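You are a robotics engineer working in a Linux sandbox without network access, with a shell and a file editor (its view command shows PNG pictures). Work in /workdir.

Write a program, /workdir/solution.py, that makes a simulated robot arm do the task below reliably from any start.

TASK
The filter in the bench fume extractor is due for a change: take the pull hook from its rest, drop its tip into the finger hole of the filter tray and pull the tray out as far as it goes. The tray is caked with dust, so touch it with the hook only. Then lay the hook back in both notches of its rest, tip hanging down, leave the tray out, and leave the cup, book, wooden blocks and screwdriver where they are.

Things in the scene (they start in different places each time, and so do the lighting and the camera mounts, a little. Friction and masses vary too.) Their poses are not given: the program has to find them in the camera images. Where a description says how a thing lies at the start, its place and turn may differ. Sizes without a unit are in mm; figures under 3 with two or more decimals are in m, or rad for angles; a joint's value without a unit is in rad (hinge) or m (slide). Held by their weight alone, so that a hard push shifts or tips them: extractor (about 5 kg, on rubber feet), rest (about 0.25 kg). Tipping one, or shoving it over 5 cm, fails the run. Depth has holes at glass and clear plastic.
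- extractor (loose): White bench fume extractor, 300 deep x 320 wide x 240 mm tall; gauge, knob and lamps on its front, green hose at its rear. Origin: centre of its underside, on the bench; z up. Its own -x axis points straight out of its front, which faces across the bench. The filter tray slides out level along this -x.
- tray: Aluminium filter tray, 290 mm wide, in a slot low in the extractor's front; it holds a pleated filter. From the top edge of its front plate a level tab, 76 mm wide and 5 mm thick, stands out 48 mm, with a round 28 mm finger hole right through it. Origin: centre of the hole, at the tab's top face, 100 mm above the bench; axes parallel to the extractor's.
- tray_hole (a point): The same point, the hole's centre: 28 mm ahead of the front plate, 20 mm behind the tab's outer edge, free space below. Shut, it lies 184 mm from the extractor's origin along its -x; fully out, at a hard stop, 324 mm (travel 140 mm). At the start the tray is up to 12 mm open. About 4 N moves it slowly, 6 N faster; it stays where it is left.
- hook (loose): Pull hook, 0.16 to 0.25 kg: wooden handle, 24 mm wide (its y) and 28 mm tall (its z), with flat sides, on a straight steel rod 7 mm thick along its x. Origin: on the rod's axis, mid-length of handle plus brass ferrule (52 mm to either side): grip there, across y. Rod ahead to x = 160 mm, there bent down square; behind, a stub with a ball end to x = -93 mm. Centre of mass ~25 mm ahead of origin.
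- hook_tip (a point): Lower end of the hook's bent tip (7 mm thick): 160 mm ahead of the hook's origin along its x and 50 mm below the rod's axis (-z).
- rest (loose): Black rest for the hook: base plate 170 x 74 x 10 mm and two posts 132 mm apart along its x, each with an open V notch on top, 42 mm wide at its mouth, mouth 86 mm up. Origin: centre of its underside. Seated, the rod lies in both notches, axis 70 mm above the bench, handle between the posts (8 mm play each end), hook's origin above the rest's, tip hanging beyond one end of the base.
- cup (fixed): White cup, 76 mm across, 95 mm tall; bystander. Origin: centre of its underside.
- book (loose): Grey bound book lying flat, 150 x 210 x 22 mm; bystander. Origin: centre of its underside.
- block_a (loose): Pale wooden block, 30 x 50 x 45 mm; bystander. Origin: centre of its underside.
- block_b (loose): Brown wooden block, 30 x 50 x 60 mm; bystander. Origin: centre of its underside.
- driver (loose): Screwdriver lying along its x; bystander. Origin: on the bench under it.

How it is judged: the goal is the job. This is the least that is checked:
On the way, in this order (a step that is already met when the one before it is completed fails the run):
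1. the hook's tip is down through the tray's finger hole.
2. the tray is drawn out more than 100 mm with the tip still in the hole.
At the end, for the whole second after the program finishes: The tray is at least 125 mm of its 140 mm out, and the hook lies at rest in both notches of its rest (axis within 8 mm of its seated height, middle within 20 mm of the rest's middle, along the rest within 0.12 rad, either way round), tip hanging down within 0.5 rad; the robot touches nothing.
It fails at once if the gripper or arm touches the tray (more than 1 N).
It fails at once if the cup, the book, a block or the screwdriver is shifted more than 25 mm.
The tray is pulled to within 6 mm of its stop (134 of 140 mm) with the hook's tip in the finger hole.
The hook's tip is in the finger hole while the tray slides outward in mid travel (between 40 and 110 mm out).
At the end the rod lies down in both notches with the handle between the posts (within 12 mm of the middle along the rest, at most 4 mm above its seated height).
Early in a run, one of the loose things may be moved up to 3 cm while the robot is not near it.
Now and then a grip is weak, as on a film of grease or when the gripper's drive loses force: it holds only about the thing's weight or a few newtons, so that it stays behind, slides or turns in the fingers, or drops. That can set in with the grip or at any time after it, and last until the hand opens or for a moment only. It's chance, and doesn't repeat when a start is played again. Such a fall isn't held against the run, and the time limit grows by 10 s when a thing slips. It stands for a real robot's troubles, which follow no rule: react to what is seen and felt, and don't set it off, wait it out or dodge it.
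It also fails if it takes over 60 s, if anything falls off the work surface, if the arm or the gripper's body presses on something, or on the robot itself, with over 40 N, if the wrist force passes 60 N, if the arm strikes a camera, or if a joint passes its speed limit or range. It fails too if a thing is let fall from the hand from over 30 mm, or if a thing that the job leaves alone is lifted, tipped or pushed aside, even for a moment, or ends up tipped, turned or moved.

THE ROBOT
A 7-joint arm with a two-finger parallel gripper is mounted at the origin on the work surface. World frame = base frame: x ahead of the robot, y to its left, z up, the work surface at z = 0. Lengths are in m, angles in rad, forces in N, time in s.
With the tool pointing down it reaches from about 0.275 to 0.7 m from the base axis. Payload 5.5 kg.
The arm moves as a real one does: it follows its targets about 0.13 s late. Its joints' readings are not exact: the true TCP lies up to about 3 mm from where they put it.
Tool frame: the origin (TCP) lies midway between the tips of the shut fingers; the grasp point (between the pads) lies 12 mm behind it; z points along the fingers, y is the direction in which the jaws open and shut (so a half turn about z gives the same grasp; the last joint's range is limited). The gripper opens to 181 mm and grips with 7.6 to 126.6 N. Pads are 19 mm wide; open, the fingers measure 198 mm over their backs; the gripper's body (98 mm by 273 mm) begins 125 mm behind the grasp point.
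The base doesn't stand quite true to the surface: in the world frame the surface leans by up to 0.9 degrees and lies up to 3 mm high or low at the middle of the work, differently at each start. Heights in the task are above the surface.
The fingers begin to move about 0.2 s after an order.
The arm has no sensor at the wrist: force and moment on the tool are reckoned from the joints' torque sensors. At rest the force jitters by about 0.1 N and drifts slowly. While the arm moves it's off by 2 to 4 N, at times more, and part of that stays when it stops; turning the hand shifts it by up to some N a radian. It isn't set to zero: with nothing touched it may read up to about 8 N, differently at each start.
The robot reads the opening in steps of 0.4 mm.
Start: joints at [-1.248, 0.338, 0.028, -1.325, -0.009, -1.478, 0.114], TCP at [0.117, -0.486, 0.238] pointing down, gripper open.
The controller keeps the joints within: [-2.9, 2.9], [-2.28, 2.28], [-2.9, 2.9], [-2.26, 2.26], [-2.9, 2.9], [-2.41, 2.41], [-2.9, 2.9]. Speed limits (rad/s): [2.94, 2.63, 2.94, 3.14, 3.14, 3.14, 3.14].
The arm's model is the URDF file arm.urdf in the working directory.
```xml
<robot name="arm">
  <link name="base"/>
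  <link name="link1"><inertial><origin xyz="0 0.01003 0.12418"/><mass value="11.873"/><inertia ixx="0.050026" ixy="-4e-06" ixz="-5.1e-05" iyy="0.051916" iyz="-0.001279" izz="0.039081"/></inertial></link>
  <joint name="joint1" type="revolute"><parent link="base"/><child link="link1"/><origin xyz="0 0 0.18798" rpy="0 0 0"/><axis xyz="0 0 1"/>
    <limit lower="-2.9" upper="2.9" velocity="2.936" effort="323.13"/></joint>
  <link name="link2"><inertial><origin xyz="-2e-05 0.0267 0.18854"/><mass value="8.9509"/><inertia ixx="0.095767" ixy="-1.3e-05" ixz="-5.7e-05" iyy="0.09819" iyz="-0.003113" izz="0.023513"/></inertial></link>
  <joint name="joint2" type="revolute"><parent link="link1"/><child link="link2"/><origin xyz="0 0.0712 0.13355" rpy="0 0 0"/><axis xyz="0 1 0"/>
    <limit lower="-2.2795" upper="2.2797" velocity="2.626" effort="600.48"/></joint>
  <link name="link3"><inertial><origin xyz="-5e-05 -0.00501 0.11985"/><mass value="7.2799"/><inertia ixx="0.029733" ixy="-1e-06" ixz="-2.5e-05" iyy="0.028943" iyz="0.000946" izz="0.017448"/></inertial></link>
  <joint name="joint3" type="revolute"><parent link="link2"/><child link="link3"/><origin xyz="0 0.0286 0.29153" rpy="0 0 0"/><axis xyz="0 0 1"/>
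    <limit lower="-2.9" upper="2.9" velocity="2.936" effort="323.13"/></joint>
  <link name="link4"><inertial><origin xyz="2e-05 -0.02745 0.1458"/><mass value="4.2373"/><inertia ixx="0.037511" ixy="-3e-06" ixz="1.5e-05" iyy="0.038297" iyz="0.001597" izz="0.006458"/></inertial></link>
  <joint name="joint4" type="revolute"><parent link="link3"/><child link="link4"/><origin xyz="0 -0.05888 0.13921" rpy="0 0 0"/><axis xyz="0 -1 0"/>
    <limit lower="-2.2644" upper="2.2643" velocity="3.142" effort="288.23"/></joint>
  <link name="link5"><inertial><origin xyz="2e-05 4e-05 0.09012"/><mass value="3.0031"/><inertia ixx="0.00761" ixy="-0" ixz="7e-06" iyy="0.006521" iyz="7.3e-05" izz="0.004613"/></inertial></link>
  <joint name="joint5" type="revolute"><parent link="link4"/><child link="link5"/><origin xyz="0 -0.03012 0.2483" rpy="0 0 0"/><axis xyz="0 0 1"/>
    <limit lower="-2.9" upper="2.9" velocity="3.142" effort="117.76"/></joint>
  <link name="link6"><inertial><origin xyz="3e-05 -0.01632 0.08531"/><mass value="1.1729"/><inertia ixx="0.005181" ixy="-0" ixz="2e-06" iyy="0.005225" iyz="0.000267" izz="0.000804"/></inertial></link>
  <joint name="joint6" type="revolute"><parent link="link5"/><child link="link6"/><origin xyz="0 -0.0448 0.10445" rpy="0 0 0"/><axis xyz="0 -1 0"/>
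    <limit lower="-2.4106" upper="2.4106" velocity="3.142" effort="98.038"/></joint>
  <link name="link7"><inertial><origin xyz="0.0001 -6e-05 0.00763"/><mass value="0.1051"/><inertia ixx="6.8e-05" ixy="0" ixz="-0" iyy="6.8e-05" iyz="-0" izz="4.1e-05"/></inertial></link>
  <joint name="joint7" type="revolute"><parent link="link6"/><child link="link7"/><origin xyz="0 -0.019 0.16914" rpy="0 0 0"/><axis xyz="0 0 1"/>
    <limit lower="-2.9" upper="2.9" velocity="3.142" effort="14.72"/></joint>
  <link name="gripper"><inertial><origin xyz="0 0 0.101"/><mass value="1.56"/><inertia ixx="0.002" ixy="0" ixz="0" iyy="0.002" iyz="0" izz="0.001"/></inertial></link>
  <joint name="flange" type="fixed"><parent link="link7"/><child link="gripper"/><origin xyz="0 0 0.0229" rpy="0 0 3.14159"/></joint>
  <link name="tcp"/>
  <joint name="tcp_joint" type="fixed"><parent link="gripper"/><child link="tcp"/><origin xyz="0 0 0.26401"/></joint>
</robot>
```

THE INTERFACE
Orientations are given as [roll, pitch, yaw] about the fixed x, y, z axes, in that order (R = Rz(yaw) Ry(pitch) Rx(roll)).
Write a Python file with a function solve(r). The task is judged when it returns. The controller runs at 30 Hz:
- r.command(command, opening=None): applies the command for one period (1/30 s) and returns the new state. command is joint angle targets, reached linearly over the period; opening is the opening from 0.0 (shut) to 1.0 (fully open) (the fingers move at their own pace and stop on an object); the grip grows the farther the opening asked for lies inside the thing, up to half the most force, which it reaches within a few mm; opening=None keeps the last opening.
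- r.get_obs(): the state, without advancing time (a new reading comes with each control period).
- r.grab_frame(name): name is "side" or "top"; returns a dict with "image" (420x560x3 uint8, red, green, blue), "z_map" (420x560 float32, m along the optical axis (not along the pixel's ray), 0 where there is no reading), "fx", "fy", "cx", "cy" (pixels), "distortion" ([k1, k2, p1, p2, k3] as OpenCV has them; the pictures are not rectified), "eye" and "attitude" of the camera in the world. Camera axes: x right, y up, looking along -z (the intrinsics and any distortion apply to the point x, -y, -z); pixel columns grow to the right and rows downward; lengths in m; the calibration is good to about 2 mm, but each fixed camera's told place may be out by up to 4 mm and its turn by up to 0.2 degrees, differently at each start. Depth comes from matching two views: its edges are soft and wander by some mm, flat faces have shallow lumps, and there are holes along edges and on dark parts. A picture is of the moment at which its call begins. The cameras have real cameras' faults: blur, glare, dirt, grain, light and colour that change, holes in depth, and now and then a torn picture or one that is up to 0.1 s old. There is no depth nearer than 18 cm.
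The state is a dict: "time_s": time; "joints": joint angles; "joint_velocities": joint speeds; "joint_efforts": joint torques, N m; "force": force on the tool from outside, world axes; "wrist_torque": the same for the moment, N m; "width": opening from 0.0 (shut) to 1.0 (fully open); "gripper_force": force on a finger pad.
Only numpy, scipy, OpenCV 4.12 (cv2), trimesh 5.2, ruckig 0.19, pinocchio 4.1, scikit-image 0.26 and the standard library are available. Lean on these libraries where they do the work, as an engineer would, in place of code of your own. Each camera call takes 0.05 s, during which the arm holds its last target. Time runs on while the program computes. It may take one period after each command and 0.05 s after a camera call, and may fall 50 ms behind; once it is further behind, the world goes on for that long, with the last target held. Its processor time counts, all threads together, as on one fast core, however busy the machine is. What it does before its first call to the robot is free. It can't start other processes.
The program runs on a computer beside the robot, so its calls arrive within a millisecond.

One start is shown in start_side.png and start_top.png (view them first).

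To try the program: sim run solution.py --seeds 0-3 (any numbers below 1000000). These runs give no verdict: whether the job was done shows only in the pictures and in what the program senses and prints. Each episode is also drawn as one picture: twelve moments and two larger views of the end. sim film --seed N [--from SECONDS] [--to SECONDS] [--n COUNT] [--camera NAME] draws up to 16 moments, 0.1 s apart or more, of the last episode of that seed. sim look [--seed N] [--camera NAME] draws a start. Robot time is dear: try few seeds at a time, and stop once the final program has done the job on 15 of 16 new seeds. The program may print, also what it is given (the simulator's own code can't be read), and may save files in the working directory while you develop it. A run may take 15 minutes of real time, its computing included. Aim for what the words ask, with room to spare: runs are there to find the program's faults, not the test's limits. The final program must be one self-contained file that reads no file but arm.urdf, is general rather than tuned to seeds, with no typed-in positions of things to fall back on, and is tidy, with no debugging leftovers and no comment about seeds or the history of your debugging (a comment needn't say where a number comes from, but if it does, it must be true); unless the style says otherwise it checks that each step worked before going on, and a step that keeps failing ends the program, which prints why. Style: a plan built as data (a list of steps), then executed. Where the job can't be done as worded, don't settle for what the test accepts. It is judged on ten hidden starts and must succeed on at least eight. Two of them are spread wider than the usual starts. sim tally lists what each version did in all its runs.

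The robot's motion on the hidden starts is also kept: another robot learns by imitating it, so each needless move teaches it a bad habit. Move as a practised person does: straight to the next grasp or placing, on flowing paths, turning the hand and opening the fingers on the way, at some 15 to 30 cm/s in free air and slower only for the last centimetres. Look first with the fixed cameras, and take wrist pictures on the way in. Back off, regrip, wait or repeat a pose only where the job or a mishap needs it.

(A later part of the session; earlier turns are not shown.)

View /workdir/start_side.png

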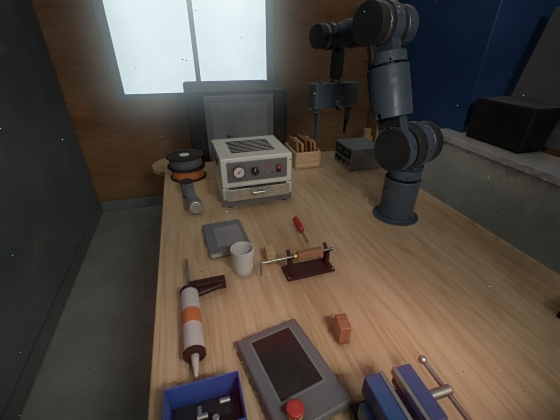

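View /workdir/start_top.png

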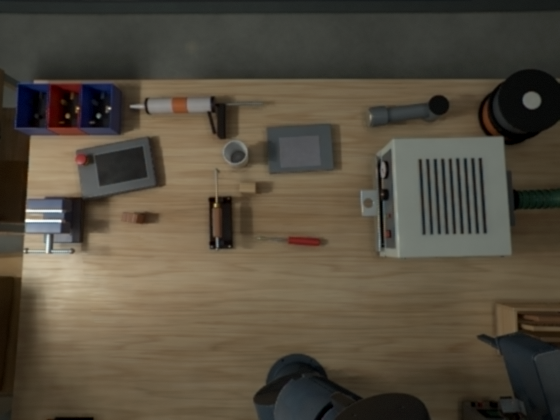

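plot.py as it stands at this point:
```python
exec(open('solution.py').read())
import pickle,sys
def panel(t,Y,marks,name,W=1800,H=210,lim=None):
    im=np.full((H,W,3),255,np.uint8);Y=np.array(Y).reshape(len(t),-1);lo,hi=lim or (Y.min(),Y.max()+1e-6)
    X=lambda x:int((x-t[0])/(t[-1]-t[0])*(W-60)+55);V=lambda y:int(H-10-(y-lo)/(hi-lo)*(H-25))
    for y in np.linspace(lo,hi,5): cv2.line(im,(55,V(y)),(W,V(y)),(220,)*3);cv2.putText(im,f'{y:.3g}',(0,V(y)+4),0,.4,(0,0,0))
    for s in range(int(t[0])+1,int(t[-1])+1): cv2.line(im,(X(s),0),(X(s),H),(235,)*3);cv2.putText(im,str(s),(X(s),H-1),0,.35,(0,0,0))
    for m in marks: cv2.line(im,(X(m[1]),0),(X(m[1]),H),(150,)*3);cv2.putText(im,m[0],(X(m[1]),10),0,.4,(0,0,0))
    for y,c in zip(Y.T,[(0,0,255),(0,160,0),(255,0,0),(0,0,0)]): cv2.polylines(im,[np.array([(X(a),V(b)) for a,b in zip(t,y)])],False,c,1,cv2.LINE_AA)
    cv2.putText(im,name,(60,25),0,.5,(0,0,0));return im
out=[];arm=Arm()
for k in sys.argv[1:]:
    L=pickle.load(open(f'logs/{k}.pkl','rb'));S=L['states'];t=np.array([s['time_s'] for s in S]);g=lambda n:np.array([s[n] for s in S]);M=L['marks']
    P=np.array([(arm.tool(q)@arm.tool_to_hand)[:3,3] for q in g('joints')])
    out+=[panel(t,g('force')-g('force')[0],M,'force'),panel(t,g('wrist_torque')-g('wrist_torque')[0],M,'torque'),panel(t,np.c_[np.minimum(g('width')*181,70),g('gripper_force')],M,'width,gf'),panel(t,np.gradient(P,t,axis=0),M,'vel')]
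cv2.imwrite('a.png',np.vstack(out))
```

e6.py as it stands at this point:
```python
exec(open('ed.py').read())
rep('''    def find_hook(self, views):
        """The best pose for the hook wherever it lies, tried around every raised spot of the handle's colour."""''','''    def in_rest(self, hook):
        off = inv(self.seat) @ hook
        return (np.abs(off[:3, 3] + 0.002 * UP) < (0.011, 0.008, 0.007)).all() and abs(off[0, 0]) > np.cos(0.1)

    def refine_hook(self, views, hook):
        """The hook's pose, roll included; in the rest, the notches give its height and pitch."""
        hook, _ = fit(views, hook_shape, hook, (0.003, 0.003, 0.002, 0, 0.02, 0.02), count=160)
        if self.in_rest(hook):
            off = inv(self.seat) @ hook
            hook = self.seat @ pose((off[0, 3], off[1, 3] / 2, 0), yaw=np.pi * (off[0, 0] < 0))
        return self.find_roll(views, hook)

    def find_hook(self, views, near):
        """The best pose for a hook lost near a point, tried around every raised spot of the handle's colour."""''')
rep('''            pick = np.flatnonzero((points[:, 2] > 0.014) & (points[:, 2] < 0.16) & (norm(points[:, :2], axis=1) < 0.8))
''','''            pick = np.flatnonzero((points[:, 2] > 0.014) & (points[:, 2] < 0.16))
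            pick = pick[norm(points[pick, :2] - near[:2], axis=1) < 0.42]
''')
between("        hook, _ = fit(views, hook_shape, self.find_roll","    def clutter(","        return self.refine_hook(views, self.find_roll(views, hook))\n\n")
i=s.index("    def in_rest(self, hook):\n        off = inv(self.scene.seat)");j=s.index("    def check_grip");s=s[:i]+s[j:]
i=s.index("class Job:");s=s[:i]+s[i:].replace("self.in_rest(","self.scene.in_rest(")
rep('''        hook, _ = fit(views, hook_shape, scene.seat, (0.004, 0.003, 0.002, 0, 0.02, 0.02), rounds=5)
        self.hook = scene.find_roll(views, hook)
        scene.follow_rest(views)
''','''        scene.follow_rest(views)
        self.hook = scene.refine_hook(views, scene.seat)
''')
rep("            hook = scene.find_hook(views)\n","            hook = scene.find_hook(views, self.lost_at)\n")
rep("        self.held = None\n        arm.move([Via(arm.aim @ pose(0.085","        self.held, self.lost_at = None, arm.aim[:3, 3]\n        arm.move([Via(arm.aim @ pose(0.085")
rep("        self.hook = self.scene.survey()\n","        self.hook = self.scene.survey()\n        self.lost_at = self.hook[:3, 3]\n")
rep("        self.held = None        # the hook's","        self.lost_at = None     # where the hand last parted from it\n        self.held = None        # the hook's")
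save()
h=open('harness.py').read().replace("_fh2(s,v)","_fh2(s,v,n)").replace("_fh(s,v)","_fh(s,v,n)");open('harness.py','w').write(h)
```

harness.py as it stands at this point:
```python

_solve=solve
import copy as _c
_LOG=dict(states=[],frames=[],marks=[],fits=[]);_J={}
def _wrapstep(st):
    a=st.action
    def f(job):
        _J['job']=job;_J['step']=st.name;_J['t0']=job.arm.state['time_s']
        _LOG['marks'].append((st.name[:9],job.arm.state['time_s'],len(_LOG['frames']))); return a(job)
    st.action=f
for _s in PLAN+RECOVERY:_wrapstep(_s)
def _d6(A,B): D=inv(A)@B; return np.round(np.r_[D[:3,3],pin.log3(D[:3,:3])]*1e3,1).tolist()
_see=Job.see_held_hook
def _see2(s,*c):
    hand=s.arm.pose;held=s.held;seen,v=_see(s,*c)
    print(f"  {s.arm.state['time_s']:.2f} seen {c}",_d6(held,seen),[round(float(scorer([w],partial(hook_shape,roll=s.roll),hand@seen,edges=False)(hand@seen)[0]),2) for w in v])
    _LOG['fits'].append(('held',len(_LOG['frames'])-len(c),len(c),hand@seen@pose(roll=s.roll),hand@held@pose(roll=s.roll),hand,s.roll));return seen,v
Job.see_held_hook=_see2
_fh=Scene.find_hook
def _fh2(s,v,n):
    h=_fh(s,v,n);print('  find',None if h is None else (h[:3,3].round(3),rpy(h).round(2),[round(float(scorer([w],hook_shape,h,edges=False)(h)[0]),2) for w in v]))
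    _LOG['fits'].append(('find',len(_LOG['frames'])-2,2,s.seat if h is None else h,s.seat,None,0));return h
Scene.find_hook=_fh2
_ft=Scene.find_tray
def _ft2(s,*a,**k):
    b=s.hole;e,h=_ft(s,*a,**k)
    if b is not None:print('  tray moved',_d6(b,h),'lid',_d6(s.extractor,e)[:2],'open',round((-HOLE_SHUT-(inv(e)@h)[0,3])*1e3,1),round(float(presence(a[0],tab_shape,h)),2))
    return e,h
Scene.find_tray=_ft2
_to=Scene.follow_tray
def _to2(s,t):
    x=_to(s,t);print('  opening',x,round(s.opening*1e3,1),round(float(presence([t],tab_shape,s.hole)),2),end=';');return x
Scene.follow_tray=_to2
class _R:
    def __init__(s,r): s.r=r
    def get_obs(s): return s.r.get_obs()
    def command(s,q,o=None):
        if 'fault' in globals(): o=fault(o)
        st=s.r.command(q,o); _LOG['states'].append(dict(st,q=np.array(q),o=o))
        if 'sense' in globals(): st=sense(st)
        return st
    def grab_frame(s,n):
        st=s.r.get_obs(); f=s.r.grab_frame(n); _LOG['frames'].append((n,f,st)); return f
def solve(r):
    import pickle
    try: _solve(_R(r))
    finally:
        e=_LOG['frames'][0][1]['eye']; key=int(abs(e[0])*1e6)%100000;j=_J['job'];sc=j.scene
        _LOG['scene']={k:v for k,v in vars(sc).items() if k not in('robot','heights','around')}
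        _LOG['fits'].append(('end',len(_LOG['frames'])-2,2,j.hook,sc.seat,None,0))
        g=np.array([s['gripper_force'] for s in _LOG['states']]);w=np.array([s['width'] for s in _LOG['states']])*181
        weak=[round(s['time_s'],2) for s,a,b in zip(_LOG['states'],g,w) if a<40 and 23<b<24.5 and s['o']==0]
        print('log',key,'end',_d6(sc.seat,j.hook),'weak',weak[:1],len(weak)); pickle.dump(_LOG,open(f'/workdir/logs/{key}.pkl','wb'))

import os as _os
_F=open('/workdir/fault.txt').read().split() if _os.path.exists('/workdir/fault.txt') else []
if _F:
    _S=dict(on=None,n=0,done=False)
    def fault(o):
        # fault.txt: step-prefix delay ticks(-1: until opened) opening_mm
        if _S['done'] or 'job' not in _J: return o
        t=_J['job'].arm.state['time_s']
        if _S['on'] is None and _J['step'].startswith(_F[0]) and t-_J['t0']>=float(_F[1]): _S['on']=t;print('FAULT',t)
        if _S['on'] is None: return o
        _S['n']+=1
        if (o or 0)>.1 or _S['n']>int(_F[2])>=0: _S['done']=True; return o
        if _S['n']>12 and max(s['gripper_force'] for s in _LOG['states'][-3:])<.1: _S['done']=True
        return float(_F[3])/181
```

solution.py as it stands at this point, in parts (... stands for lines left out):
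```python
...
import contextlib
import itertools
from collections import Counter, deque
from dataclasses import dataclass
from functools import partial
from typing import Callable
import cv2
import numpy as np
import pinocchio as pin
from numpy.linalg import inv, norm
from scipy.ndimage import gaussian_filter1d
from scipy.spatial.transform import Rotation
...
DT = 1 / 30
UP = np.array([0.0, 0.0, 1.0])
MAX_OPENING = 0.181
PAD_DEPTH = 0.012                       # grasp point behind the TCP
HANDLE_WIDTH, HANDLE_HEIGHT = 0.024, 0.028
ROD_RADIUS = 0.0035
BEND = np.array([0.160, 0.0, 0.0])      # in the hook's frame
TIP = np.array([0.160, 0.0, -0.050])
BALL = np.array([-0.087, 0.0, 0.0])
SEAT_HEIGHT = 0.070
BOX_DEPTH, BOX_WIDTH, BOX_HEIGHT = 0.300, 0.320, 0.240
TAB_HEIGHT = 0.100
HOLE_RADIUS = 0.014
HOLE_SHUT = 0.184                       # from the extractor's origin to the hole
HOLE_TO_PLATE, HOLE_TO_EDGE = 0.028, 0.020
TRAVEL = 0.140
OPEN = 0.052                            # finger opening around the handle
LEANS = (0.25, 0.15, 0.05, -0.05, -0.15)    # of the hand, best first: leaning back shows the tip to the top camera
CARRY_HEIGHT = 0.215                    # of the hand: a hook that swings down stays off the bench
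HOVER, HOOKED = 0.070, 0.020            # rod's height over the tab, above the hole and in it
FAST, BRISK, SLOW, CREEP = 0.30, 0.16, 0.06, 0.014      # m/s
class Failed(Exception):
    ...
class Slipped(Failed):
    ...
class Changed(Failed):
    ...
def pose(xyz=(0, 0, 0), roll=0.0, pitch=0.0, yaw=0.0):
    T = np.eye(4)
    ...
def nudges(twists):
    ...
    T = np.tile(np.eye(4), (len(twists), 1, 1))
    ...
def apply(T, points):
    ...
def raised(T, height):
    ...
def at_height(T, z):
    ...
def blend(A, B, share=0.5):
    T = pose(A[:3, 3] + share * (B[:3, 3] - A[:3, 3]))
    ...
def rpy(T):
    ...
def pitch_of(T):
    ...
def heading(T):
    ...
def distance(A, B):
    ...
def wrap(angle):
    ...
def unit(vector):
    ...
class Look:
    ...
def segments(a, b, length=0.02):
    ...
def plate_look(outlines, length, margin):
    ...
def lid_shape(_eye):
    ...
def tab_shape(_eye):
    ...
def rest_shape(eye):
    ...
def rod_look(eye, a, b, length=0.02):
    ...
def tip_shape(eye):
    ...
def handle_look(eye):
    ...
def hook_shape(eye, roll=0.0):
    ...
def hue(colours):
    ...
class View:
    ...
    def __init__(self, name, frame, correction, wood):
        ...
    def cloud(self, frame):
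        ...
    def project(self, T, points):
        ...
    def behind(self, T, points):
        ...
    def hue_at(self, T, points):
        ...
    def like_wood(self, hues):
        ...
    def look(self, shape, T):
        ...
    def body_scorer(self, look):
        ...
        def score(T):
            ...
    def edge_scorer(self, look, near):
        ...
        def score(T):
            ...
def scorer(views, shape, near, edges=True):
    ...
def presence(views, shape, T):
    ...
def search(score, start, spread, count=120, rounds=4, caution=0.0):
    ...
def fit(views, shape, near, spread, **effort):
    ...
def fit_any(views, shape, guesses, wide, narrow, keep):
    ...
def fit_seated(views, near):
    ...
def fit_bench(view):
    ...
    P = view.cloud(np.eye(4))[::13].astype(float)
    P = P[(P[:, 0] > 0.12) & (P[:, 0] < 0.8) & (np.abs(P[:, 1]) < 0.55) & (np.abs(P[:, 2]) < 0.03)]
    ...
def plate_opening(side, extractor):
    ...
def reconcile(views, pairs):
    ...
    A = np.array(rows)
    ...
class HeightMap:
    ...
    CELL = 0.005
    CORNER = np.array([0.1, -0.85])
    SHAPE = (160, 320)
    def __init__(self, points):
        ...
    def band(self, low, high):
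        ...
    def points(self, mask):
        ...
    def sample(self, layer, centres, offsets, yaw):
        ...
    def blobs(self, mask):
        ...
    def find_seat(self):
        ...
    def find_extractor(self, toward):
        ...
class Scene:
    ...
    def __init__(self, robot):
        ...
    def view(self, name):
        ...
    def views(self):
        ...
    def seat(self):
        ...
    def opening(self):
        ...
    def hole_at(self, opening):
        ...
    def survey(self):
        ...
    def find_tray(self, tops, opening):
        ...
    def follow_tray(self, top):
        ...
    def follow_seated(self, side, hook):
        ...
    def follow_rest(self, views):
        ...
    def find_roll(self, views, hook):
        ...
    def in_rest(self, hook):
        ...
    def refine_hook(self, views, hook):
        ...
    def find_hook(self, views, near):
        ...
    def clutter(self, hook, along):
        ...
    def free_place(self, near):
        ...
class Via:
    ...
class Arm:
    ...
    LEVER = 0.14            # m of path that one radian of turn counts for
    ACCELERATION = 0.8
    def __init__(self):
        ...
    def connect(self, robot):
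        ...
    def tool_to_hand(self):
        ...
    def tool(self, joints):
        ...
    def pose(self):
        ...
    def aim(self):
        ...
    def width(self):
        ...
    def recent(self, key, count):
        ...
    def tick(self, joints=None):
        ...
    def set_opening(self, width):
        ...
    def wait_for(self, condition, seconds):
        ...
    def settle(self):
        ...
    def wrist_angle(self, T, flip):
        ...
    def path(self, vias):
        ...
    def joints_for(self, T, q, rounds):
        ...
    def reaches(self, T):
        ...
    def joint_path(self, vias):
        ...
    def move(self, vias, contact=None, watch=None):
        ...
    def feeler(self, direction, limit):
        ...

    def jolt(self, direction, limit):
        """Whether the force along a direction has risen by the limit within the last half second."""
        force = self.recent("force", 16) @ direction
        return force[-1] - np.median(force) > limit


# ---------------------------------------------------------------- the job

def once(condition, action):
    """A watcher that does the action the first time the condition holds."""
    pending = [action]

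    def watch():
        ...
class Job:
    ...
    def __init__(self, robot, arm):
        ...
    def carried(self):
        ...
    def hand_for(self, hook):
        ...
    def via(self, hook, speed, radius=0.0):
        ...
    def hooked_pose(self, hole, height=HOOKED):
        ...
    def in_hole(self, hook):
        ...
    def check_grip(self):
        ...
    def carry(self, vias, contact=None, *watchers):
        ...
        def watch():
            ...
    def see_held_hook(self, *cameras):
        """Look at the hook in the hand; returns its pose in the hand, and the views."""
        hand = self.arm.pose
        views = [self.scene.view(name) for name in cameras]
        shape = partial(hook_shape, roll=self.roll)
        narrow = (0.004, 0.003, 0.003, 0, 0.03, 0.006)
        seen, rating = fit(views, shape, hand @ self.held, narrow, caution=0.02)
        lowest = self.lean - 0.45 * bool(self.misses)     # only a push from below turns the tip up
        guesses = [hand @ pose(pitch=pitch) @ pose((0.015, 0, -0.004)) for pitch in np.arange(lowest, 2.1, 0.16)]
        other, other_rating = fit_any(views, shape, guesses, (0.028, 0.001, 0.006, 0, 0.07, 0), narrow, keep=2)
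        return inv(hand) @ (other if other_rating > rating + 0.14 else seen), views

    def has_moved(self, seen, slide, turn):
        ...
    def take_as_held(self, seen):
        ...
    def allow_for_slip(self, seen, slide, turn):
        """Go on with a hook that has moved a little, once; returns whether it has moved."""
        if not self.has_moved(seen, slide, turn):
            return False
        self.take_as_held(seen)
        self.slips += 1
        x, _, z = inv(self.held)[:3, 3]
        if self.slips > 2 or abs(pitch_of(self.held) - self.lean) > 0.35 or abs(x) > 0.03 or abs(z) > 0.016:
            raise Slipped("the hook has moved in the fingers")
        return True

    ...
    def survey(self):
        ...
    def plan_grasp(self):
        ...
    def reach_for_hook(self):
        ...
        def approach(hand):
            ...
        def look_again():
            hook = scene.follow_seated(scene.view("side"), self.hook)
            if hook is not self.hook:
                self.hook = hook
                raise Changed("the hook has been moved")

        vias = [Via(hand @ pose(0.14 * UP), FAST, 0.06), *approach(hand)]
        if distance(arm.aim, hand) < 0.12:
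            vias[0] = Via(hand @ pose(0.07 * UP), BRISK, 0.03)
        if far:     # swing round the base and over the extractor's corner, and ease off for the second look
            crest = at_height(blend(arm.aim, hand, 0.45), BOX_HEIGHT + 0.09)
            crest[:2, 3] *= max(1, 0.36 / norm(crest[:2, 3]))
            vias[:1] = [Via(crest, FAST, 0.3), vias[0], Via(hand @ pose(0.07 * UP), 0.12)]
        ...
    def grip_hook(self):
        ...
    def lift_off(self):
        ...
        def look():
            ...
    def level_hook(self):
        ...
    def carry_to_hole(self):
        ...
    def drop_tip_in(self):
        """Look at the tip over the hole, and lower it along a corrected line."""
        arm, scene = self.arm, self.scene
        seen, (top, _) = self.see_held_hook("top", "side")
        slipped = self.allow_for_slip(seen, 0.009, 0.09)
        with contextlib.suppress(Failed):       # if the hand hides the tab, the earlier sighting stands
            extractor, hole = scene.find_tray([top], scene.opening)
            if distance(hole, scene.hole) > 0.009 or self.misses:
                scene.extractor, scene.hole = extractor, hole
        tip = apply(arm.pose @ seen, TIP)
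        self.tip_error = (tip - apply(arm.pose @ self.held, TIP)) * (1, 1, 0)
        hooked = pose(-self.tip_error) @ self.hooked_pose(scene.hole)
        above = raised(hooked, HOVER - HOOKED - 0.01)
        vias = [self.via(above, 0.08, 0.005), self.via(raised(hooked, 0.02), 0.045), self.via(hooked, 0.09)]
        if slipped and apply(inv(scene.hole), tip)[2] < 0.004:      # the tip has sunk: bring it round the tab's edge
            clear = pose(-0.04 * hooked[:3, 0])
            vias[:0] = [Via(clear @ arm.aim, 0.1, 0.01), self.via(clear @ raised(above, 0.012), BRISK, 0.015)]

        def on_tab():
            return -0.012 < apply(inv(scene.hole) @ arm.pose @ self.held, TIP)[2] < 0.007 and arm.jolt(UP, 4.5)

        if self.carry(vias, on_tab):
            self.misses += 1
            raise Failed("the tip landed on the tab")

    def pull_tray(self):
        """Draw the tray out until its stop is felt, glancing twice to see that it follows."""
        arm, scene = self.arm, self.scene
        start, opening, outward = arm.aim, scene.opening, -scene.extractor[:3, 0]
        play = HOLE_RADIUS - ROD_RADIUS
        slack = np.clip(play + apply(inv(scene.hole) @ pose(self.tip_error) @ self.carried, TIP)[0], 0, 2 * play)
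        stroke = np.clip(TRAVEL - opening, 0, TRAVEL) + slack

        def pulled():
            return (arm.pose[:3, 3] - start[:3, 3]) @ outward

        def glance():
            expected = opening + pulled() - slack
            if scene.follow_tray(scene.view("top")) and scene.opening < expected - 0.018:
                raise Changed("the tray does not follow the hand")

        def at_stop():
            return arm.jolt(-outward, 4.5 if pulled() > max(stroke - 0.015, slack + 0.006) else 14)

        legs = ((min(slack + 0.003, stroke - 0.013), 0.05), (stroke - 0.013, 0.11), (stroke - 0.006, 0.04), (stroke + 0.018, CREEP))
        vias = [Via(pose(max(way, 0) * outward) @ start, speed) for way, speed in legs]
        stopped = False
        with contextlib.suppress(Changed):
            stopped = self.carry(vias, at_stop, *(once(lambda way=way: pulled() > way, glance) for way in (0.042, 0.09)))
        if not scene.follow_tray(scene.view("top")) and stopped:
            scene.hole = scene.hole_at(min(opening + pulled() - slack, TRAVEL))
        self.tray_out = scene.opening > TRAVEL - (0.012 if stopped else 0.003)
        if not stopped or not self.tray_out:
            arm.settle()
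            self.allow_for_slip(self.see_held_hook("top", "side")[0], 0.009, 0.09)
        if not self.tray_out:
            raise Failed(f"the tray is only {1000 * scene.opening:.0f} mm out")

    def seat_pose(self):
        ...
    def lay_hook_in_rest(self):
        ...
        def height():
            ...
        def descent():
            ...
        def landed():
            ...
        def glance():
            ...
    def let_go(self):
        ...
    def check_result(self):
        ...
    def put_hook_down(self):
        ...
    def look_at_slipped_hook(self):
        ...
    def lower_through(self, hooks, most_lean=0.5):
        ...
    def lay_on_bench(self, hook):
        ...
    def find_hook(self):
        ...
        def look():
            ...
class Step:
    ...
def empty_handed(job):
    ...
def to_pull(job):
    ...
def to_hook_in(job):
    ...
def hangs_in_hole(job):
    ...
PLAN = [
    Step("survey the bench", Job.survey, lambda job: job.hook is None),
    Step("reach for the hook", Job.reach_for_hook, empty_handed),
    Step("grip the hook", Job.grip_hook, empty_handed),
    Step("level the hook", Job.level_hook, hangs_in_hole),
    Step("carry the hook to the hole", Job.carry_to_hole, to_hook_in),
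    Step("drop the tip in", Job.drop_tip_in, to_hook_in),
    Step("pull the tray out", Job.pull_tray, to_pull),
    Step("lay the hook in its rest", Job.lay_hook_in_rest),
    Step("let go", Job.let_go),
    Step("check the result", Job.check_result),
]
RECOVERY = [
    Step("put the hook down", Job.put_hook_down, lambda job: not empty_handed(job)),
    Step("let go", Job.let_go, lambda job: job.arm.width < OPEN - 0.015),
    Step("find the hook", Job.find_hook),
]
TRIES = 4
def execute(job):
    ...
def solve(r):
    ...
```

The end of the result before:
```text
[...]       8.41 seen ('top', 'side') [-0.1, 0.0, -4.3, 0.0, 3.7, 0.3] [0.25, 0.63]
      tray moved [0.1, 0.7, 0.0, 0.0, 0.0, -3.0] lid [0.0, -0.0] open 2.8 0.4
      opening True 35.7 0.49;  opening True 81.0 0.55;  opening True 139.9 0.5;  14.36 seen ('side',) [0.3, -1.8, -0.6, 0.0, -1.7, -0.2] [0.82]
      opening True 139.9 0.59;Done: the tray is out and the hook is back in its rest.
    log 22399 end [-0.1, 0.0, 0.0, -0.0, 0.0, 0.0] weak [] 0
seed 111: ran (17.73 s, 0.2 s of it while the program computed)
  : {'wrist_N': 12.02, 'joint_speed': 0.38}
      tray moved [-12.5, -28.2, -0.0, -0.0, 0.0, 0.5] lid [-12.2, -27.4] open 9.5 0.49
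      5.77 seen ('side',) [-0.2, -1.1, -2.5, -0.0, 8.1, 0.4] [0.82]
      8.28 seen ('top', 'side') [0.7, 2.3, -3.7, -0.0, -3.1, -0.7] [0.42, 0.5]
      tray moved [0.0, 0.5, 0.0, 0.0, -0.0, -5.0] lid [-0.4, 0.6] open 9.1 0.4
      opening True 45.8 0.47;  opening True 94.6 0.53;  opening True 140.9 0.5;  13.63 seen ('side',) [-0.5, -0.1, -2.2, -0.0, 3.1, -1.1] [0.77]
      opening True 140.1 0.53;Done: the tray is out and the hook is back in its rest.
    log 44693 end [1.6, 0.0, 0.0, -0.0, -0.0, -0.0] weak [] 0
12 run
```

```bash
cd /workdir; cat > a6.py <<'E'
exec(open('an.py').read())
for k in sys.argv[1:]:
    L=pickle.load(open(f'logs/{k}.pkl','rb'));S=L['states'];M={m[0]:m[1] for m in L['marks']};sc=L['scene']
    t=np.array([s['time_s'] for s in S]);F=np.array([s['force'] for s in S]);P=np.array([arm.tool(s['joints'])[:3,3] for s in S]);Q=np.array([arm.tool(s['q'])[:3,3] for s in S])
    out=-sc['extractor'][:3,0];i0=np.searchsorted(t,M['pull the ']);i1=np.searchsorted(t,M['lay the h']);f=-(F-F[i0:i0+5].mean(0))@out;d=(P-Q[i0])@out*1e3
    on=i0+np.argmax(f[i0:]>3.2)
    w=lambda a,b:(t>=a)&(t<=b)
    pre=lambda a:F[w(a-.15,a)].mean(0)
    v=np.linalg.norm(P[i1]-P[i1-6])/.2
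    print(k,'onset %.1f travel %.1f'%(d[on],d[i1]-d[on]),'vstop %.0f'%(v*1e3),'stopF %.1f'%f[i1-2:i1+8].max(),'unhook min %.1f'%f[i1:i1+28].min(),
      'insertFz %.1f'%(F[w(M['drop the '],M['pull the '])][:,2].max()-pre(M['drop the '])[2]),'grip',np.abs(F[w(M['grip the '],M['carry the']+.2)]-pre(M['grip the '])).max(0),'seat',F[w(M['let go'],M['let go']+.15)].mean(0)-F[w(M['let go']+.3,M['let go']+.4)].mean(0))
E
python3 a6.py 55245 32644 58495 29637 38445 43202 35094 46934 30539 31389 22399 44693; python3 plot.py 55245 44693; ls pics | tail -30
```

View /workdir/a.png

```text
55245 onset 10.5 travel 129.4 vstop 12 stopF 13.6 unhook min -1.5 insertFz 2.2 grip [1.1 1.8 1.6] seat [-0.2 -0.6 -1.4]
32644 onset 10.7 travel 127.6 vstop 13 stopF 13.6 unhook min -0.1 insertFz 2.0 grip [2.3 8.2 3.6] seat [ 0.3 -1.  -1. ]
58495 onset 8.0 travel 132.1 vstop 11 stopF 12.7 unhook min -1.7 insertFz 3.1 grip [1.7 6.3 3.1] seat [ 0.1  0.3 -1.8]
29637 onset 5.7 travel 133.0 vstop 10 stopF 12.4 unhook min -0.4 insertFz 3.7 grip [3.2 2.3 1. ] seat [ 0.1  0.5 -1.7]
38445 onset 12.5 travel 136.2 vstop 8 stopF 10.6 unhook min -2.4 insertFz 2.6 grip [2.5 3.4 2. ] seat [-0.  -0.1 -3. ]
43202 onset 7.0 travel 135.9 vstop 11 stopF 13.3 unhook min -0.6 insertFz 3.3 grip [1.8 6.8 2.1] seat [ 0.7 -1.2  0.5]
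35094 onset 9.8 travel 133.0 vstop 11 stopF 15.1 unhook min -1.1 insertFz 2.5 grip [2.5 6.  2.4] seat [-0.  -1.2  0.1]
46934 onset 12.3 travel 133.3 vstop 13 stopF 13.3 unhook min -0.7 insertFz 2.2 grip [1.1 6.8 1.6] seat [-0.6 -1.8  2.2]
30539 onset 9.3 travel 129.5 vstop 12 stopF 11.1 unhook min -1.4 insertFz 3.1 grip [1.3 4.1 2.4] seat [ 0.2  0.1 -0.8]
31389 onset 11.3 travel 131.8 vstop 12 stopF 11.7 unhook min -1.8 insertFz 3.1 grip [2.1 4.7 4.6] seat [ 0.2 -2.7  2.7]
22399 onset 11.2 travel 137.1 vstop 14 stopF 14.5 unhook min 0.3 insertFz 3.1 grip [1.6 2.7 2.1] seat [-0.6 -2.1  0.6]
44693 onset 5.0 travel 131.8 vstop 12 stopF 13.1 unhook min -1.6 insertFz 2.5 grip [1.2 1.5 1.8] seat [ 0.  -1.   0.6]
film_28_10.png
film_28_4.png
film_28_5.png
film_28_6.png
film_28_7.png
film_28_8.png
film_28_9.png
film_29_11.png
film_30_10.png
film_31_10.png
film_32_7.png
film_33_10.png
film_34_6.png
film_35_8.png
film_47_100.png
film_47_101.png
film_47_102.png
film_47_103.png
film_47_104.png
film_47_105.png
film_47_106.png
film_47_107.png
film_47_108.png
film_47_109.png
film_47_110.png
film_47_111.png
part_0_1.png
part_1_10.png
part_2_7.png
part_3_8.png
```

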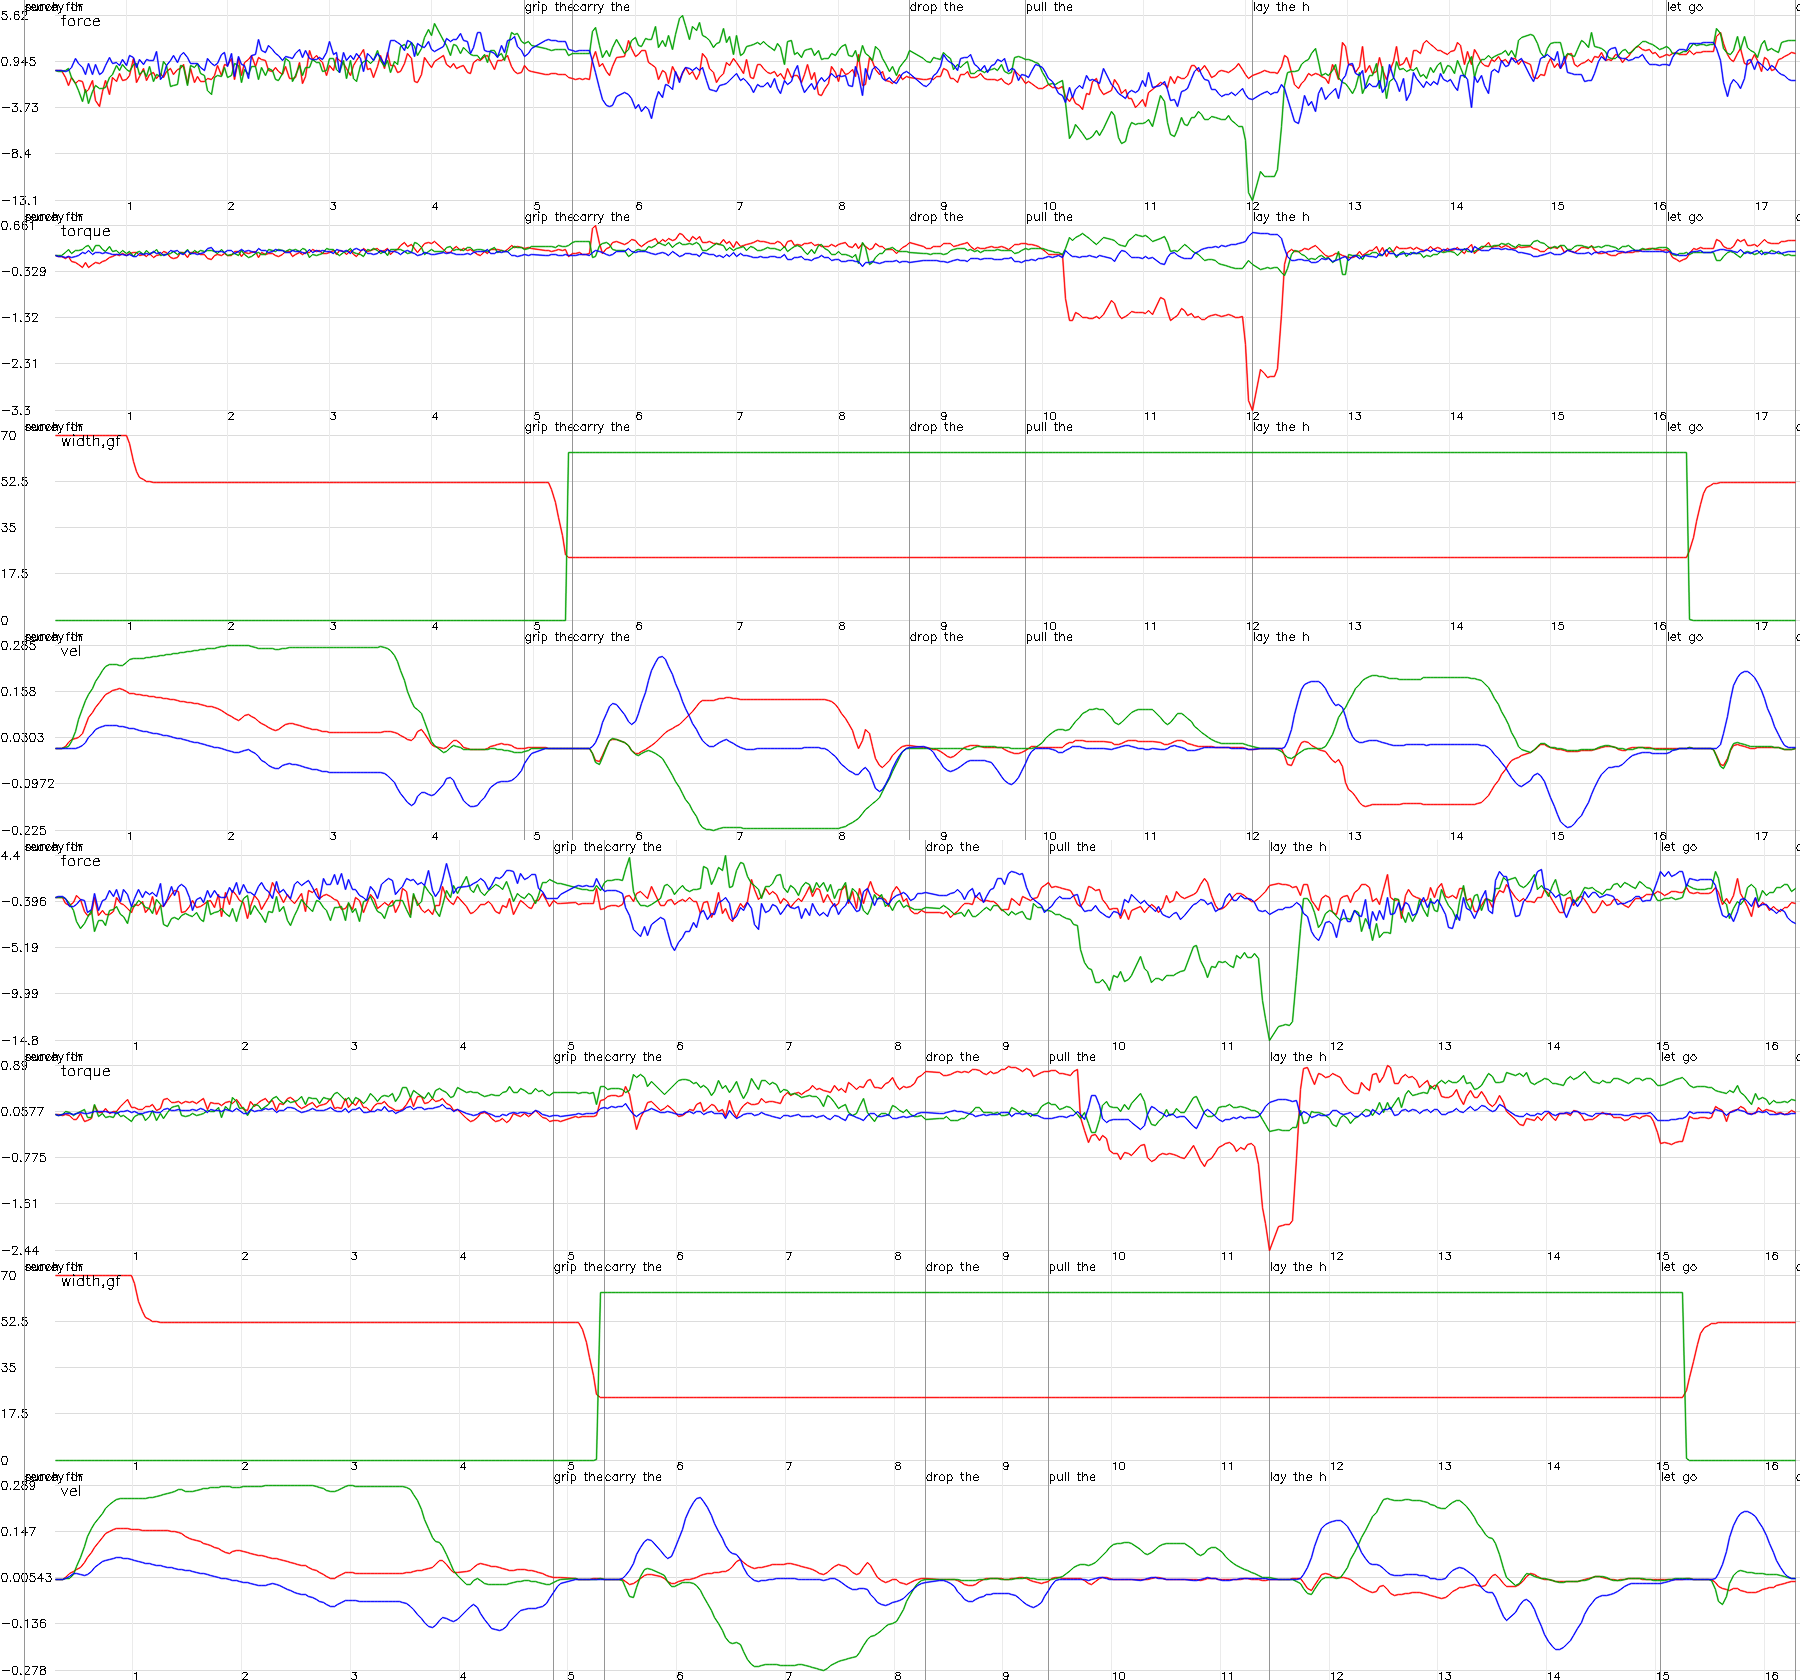

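```bash
cd /workdir; cat > e8.py <<'E'
exec(open('ed.py').read())
between("    def jolt(","# ---------------------------------------------------------------- the job",'''    def jolt(self, direction, limit, reading="force"):
        """Whether the force (or moment) along a direction has risen by the limit within the last half second."""
        values = self.recent(reading, 16) @ direction
        return values[-1] - np.median(values) > limit

    def touches(self, direction, limit, lever):
        """A jolt that also shows in the moment, as one does that acts at the given lever from the wrist."""
        moment = np.cross(lever, direction)
        return self.jolt(direction, limit) and self.jolt(unit(moment), 0.5 * limit * norm(moment), "wrist_torque")


''')
between("        with contextlib.suppress(Failed):       # if the hand","        tip = apply(arm.pose @ seen",'''        with contextlib.suppress(Failed):       # if the hand hides the tab, the earlier sighting stands
            extractor, hole = scene.find_tray([top], scene.opening)
            if distance(extractor, scene.extractor) > 0.007 or distance(hole, scene.hole) > 0.011:
                scene.extractor, scene.hole = extractor, hole
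            elif self.misses:
                scene.hole = blend(scene.hole, hole)
''')
rep("hooked = pose(-self.tip_error) @ self.hooked_pose(scene.hole)\n","hooked = pose(-self.tip_error) @ self.hooked_pose(scene.hole) @ pose(((0, -0.005, 0.005)[self.misses % 3], 0, 0))\n")
rep("            return -0.012 < apply(inv(scene.hole) @ arm.pose @ self.held, TIP)[2] < 0.007 and arm.jolt(UP, 4.5)\n",
"""            pushed = arm.touches(UP, 3.5, apply(hooked, TIP) - hooked[:3, 3]) or arm.jolt(UP, 6)
            return pushed and -0.012 < apply(inv(scene.hole) @ arm.pose @ self.held, TIP)[2] < 0.007
""")
rep("            return arm.jolt(-outward, 4.5 if pulled() > max(stroke - 0.015, slack + 0.006) else 14)\n",
"""            due = pulled() > max(stroke - 0.015, slack + 0.006)
            return arm.touches(-outward, 4.5 if due else 14, -0.26 * UP)
""")
rep("scene.opening < expected - 0.018:","scene.opening < expected - (0.011 if self.slips else 0.018):")
rep('''        stopped = False
        with contextlib.suppress(Changed):
            stopped = self.carry(vias, at_stop, *(once(lambda way=way: pulled() > way, glance) for way in (0.042, 0.09)))
''','''        glances = [once(lambda way=way: pulled() > way, glance) for way in ((0.02, 0.05, 0.09) if self.slips else (0.042, 0.09))]
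        stopped = False
        with contextlib.suppress(Changed):
            stopped = self.carry(vias, at_stop, *glances)
''')
rep("glancing twice to see","glancing on the way to see")
rep("        guesses = [hand @ pose(pitch=pitch) @ pose((0.015, 0, -0.004))","        slid = pose((0.015 if self.arm.width > 0.02 else 0.07, 0, -0.004))      # a narrow grip is on the stub\n        guesses = [hand @ pose(pitch=pitch) @ slid")
rep('''            vias[:1] = [Via(crest, FAST, 0.3), vias[0], Via(hand @ pose(0.07 * UP), 0.12)]''','''            rise = at_height(blend(arm.aim, crest, 0.2), max(arm.aim[2, 3], BOX_HEIGHT + 0.06))
            vias[:1] = [Via(rise, FAST, 0.08), Via(crest, FAST, 0.3), vias[0], Via(hand @ pose(0.07 * UP), 0.12)]''')
rep("Go on with a hook that has moved a little, once; returns whether it has moved.","Go on with a hook that has moved a little, unless it keeps moving; returns whether it has moved.")
save()
h=open('harness.py').read()
h+='''
if _F and len(_F)>4 and _F[4]=='hide':
    def sense(st):
        if _S['on'] is not None and not _S['done'] and st['gripper_force']>.1: st=dict(st,gripper_force=63.)
        return st
if _F and _F[0]=='rest':
    _sv=Scene.survey
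    def _sv2(s):
        h=_sv(s);m=pose((.015,-.022,0));s.rest=m@s.rest;return m@h
    Scene.survey=_sv2
if _F and _F[0]=='miss':
    _hp=Job.hooked_pose
    Job.hooked_pose=lambda s,hole,height=HOOKED:_hp(s,hole@pose((0,.016*(s.misses==0 and not s.slips),0)),height)
'''
open('harness.py','w').write(h)
E
python3 e8.py; cat solution.py harness.py > dev.py
t(){ echo "== $2"; echo "$2" > fault.txt; sim run dev.py --seeds $1 | grep -v -e '^1 run' -e printed -e 'tray moved'| sed 's/peaks (forces.*limit)//'; }; t 100 "rest 0 0 0"; t 101 "miss 0 0 0"; t 102 "grip 0.3 -1 23.95 hide"; t 103 "pull 0.3 -1 23.955 hide"; t 104 "lay 1.0 -1 23.95 hide"; t 105 "carry 1.4 5 23.95 hide"
```

```text
== rest 0 0 0
seed 100: ran (19.36 s, 0.19 s of it while the program computed)
  : {'wrist_N': 13.31, 'joint_speed': 0.3}
      6.26 seen ('side',) [0.8, -2.2, -0.9, -0.0, 2.4, 0.2] [0.7]
      9.14 seen ('top', 'side') [0.9, 1.7, -0.1, 0.0, -4.8, -1.1] [0.19, 0.42]
      opening True 38.1 0.55;  opening True 86.0 0.58;  opening True 138.3 0.53;  15.26 seen ('side',) [0.8, -2.1, -0.9, -0.0, -2.1, -2.0] [0.79]
      opening True 137.8 0.56;Done: the tray is out and the hook is back in its rest.
    log 55245 end [2.2, 0.3, 0.0, 100.0, 0.0, -0.0] weak [] 0
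seed 100 drawn, picture: /workdir/pics/film_48_100.png
== miss 0 0 0
seed 101: ran (19.13 s, 0.23 s of it while the program computed)
  : {'wrist_N': 12.92, 'joint_speed': 0.42}
      5.41 seen ('side',) [-0.1, 0.4, -4.8, -0.0, 0.3, 0.1] [0.76]
      7.89 seen ('top', 'side') [1.4, 0.8, -3.0, -0.0, -6.6, 3.6] [0.27, 0.61]
    8.6 s, drop the tip in: the tip landed on the tab
      9.22 seen ('top', 'side') [-2.3, 1.4, -2.1, -0.0, 13.3, 2.6] [0.23, 0.61]
      opening True 45.4 0.53;  opening True 82.8 0.52;  opening True 138.0 0.57;  14.99 seen ('side',) [0.4, -1.1, -1.0, -0.0, -1.5, -0.6] [0.79]
      opening True 141.0 0.54;Done: the tray is out and the hook is back in its rest.
    log 32644 end [0.8, -0.5, -0.0, -0.0, 0.0, -0.0] weak [] 0
seed 101 drawn, picture: /workdir/pics/film_49_101.png
== grip 0.3 -1 23.95 hide
seed 102: ran (23.32 s, 0.57 s of it while the program computed)
  : {'wrist_N': 10.87, 'joint_speed': 0.58}
    FAULT 4.9667
      5.53 seen ('side',) [-1.5, -0.9, -2.4, -0.1, 231.1, -0.8] [0.69]
    5.9 s, carry the hook to the hole: the hook does not come along as it was gripped
      5.92 seen ('top', 'side') [-1.1, 0.6, -1.9, 0.1, 431.2, 0.4] [0.31, 0.65]
      opening True 7.5 0.59;  opening True 9.1 0.51;  find (array([0.518, 0.263, 0.071]), array([ 0.01, -0.  ,  0.36]), [0.82, 0.9])
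      11.38 seen ('side',) [1.2, -1.5, -3.0, 0.0, -6.5, -1.9] [0.7]
      13.66 seen ('top', 'side') [-1.1, 2.0, -2.8, 0.0, -5.9, 0.3] [0.31, 0.66]
      opening True 42.2 0.57;  opening True 86.8 0.57;  opening True 139.6 0.54;  19.14 seen ('side',) [1.5, -2.5, -0.6, 0.0, 1.1, -1.3] [0.84]
      opening True 139.3 0.55;Done: the tray is out and the hook is back in its rest.
    log 58495 end [2.8, 0.2, -0.0, 0.0, 0.0, 0.0] weak [] 0
seed 102 drawn, picture: /workdir/pics/film_50_102.png
== pull 0.3 -1 23.955 hide
seed 103: ran (19.06 s, 0.51 s of it while the program computed)
  : {'wrist_N': 32.44, 'joint_speed': 0.37}
      5.67 seen ('side',) [-1.3, 3.1, -6.4, 0.0, 15.7, -0.3] [0.84]
      8.09 seen ('top', 'side') [-2.8, 0.7, -2.6, -0.0, 4.4, -2.6] [0.15, 0.5]
    FAULT 9.525
      opening True 40.2 0.57;  opening True 88.5 0.56;  opening True 134.2 0.59;  14.07 seen ('side',) [26.5, -3.8, -11.8, -0.0, 79.9, -0.1] [0.34]
      14.49 seen ('side',) [25.4, -4.1, -8.1, -0.2, -79.5, 4.9] [0.28]
    17.2 s, check the result: the hook does not lie in both notches with its tip down
      opening False 134.2 0.01;  find (array([0.868, 0.259, 0.018]), array([ 1.1 , -0.  ,  3.07]), [0.66, 0.37])
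    17.2 s, reach for the hook: the path leaves the arm's reach
    17.2 s, reach for the hook: the path leaves the arm's reach
    17.2 s, reach for the hook: the path leaves the arm's reach
    17.2 s, reach for the hook: the path leaves the arm's reach
    Giving up: 'reach for the hook' keeps failing.
    log 29637 end [394.4, -59.1, -54.7, 73.9, 1616.3, 2625.9] weak [] 0
seed 103 drawn, picture: /workdir/pics/film_51_103.png
== lay 1.0 -1 23.95 hide
seed 104: ran (19.32 s, 0.6 s of it while the program computed)
  : {'wrist_N': 11.78, 'joint_speed': 0.53}
      5.61 seen ('side',) [-0.4, 2.3, -3.6, 0.0, -10.4, -1.6] [0.76]
      7.99 seen ('top', 'side') [-1.1, -2.8, -2.8, 0.0, -0.2, -1.9] [0.14, 0.63]
      opening True 35.6 0.58;  opening True 83.3 0.52;  opening True 137.1 0.52;FAULT 12.5083
      13.74 seen ('side',) [-7.0, 0.4, -16.2, -0.8, 1632.5, -0.7] [0.76]
      14.12 seen ('side',) [-6.5, 0.0, -7.0, 9.9, 1634.5, 9.3] [0.71]
    14.1 s, lay the hook in its rest: the hook has moved in the fingers
      14.12 seen ('top', 'side') [1.2, 2.3, 0.5, 0.0, -0.8, -0.3] [0.25, 0.7]
      opening True 137.7 0.53;  16.44 seen ('top', 'side') [-3.9, 3.7, 0.4, -0.0, -37.9, 1.0] [0.61, 0.67]
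      opening True 137.8 0.52;16.4 s, put the hook down: the path leaves the arm's reach
      16.44 seen ('top', 'side') [-1.0, 4.0, -0.6, 0.0, -21.2, 1.7] [0.69, 0.66]
      opening True 137.7 0.52;  16.91 seen ('top', 'side') [-0.8, 3.4, -0.5, 0.0, -14.9, 1.9] [0.61, 0.68]
      opening True 137.6 0.55;16.9 s, put the hook down: the path leaves the arm's reach
      16.91 seen ('top', 'side') [-0.4, 3.6, -0.2, -0.0, -4.1, 1.8] [0.63, 0.69]
      opening True 138.1 0.46;  17.40 seen ('top', 'side') [0.1, 4.2, 0.3, 0.0, -2.3, 1.0] [0.64, 0.69]
      opening True 136.7 0.53;17.4 s, put the hook down: the path leaves the arm's reach
      17.40 seen ('top', 'side') [0.1, 4.0, -0.3, 0.0, 6.0, 0.9] [0.68, 0.72]
      opening True 138.3 0.52;  17.83 seen ('top', 'side') [-1.0, 3.9, -0.5, -0.0, -6.7, 1.6] [0.67, 0.69]
      opening True 137.9 0.59;17.8 s, put the hook down: the path leaves the arm's reach
    Giving up: 'put the hook down' keeps failing.
    log 38445 end [2.8, 0.0, 0.0, -0.0, 0.0, 0.0] weak [] 0
seed 104 drawn, picture: /workdir/pics/film_52_104.png
== carry 1.4 5 23.95 hide
seed 105: ran (18.12 s, 0.18 s of it while the program computed)
  : {'wrist_N': 10.51, 'joint_speed': 0.36}
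      5.94 seen ('side',) [-0.5, 2.0, -2.6, 0.0, -5.3, -0.3] [0.83]
    FAULT 6.925
      8.46 seen ('top', 'side') [-3.0, 0.8, -2.6, -0.0, 4.1, -1.0] [0.5, 0.61]
      opening True 28.0 0.53;  opening True 86.4 0.53;  opening True 137.7 0.5;  14.01 seen ('side',) [-1.1, 1.7, -2.4, -0.0, 1.4, -1.7] [0.75]
      opening True 139.9 0.51;Done: the tray is out and the hook is back in its rest.
    log 43202 end [1.6, 0.6, 0.0, -83.2, -0.0, -0.0] weak [7.26] 2
seed 105 drawn, picture: /workdir/pics/film_53_105.png
```

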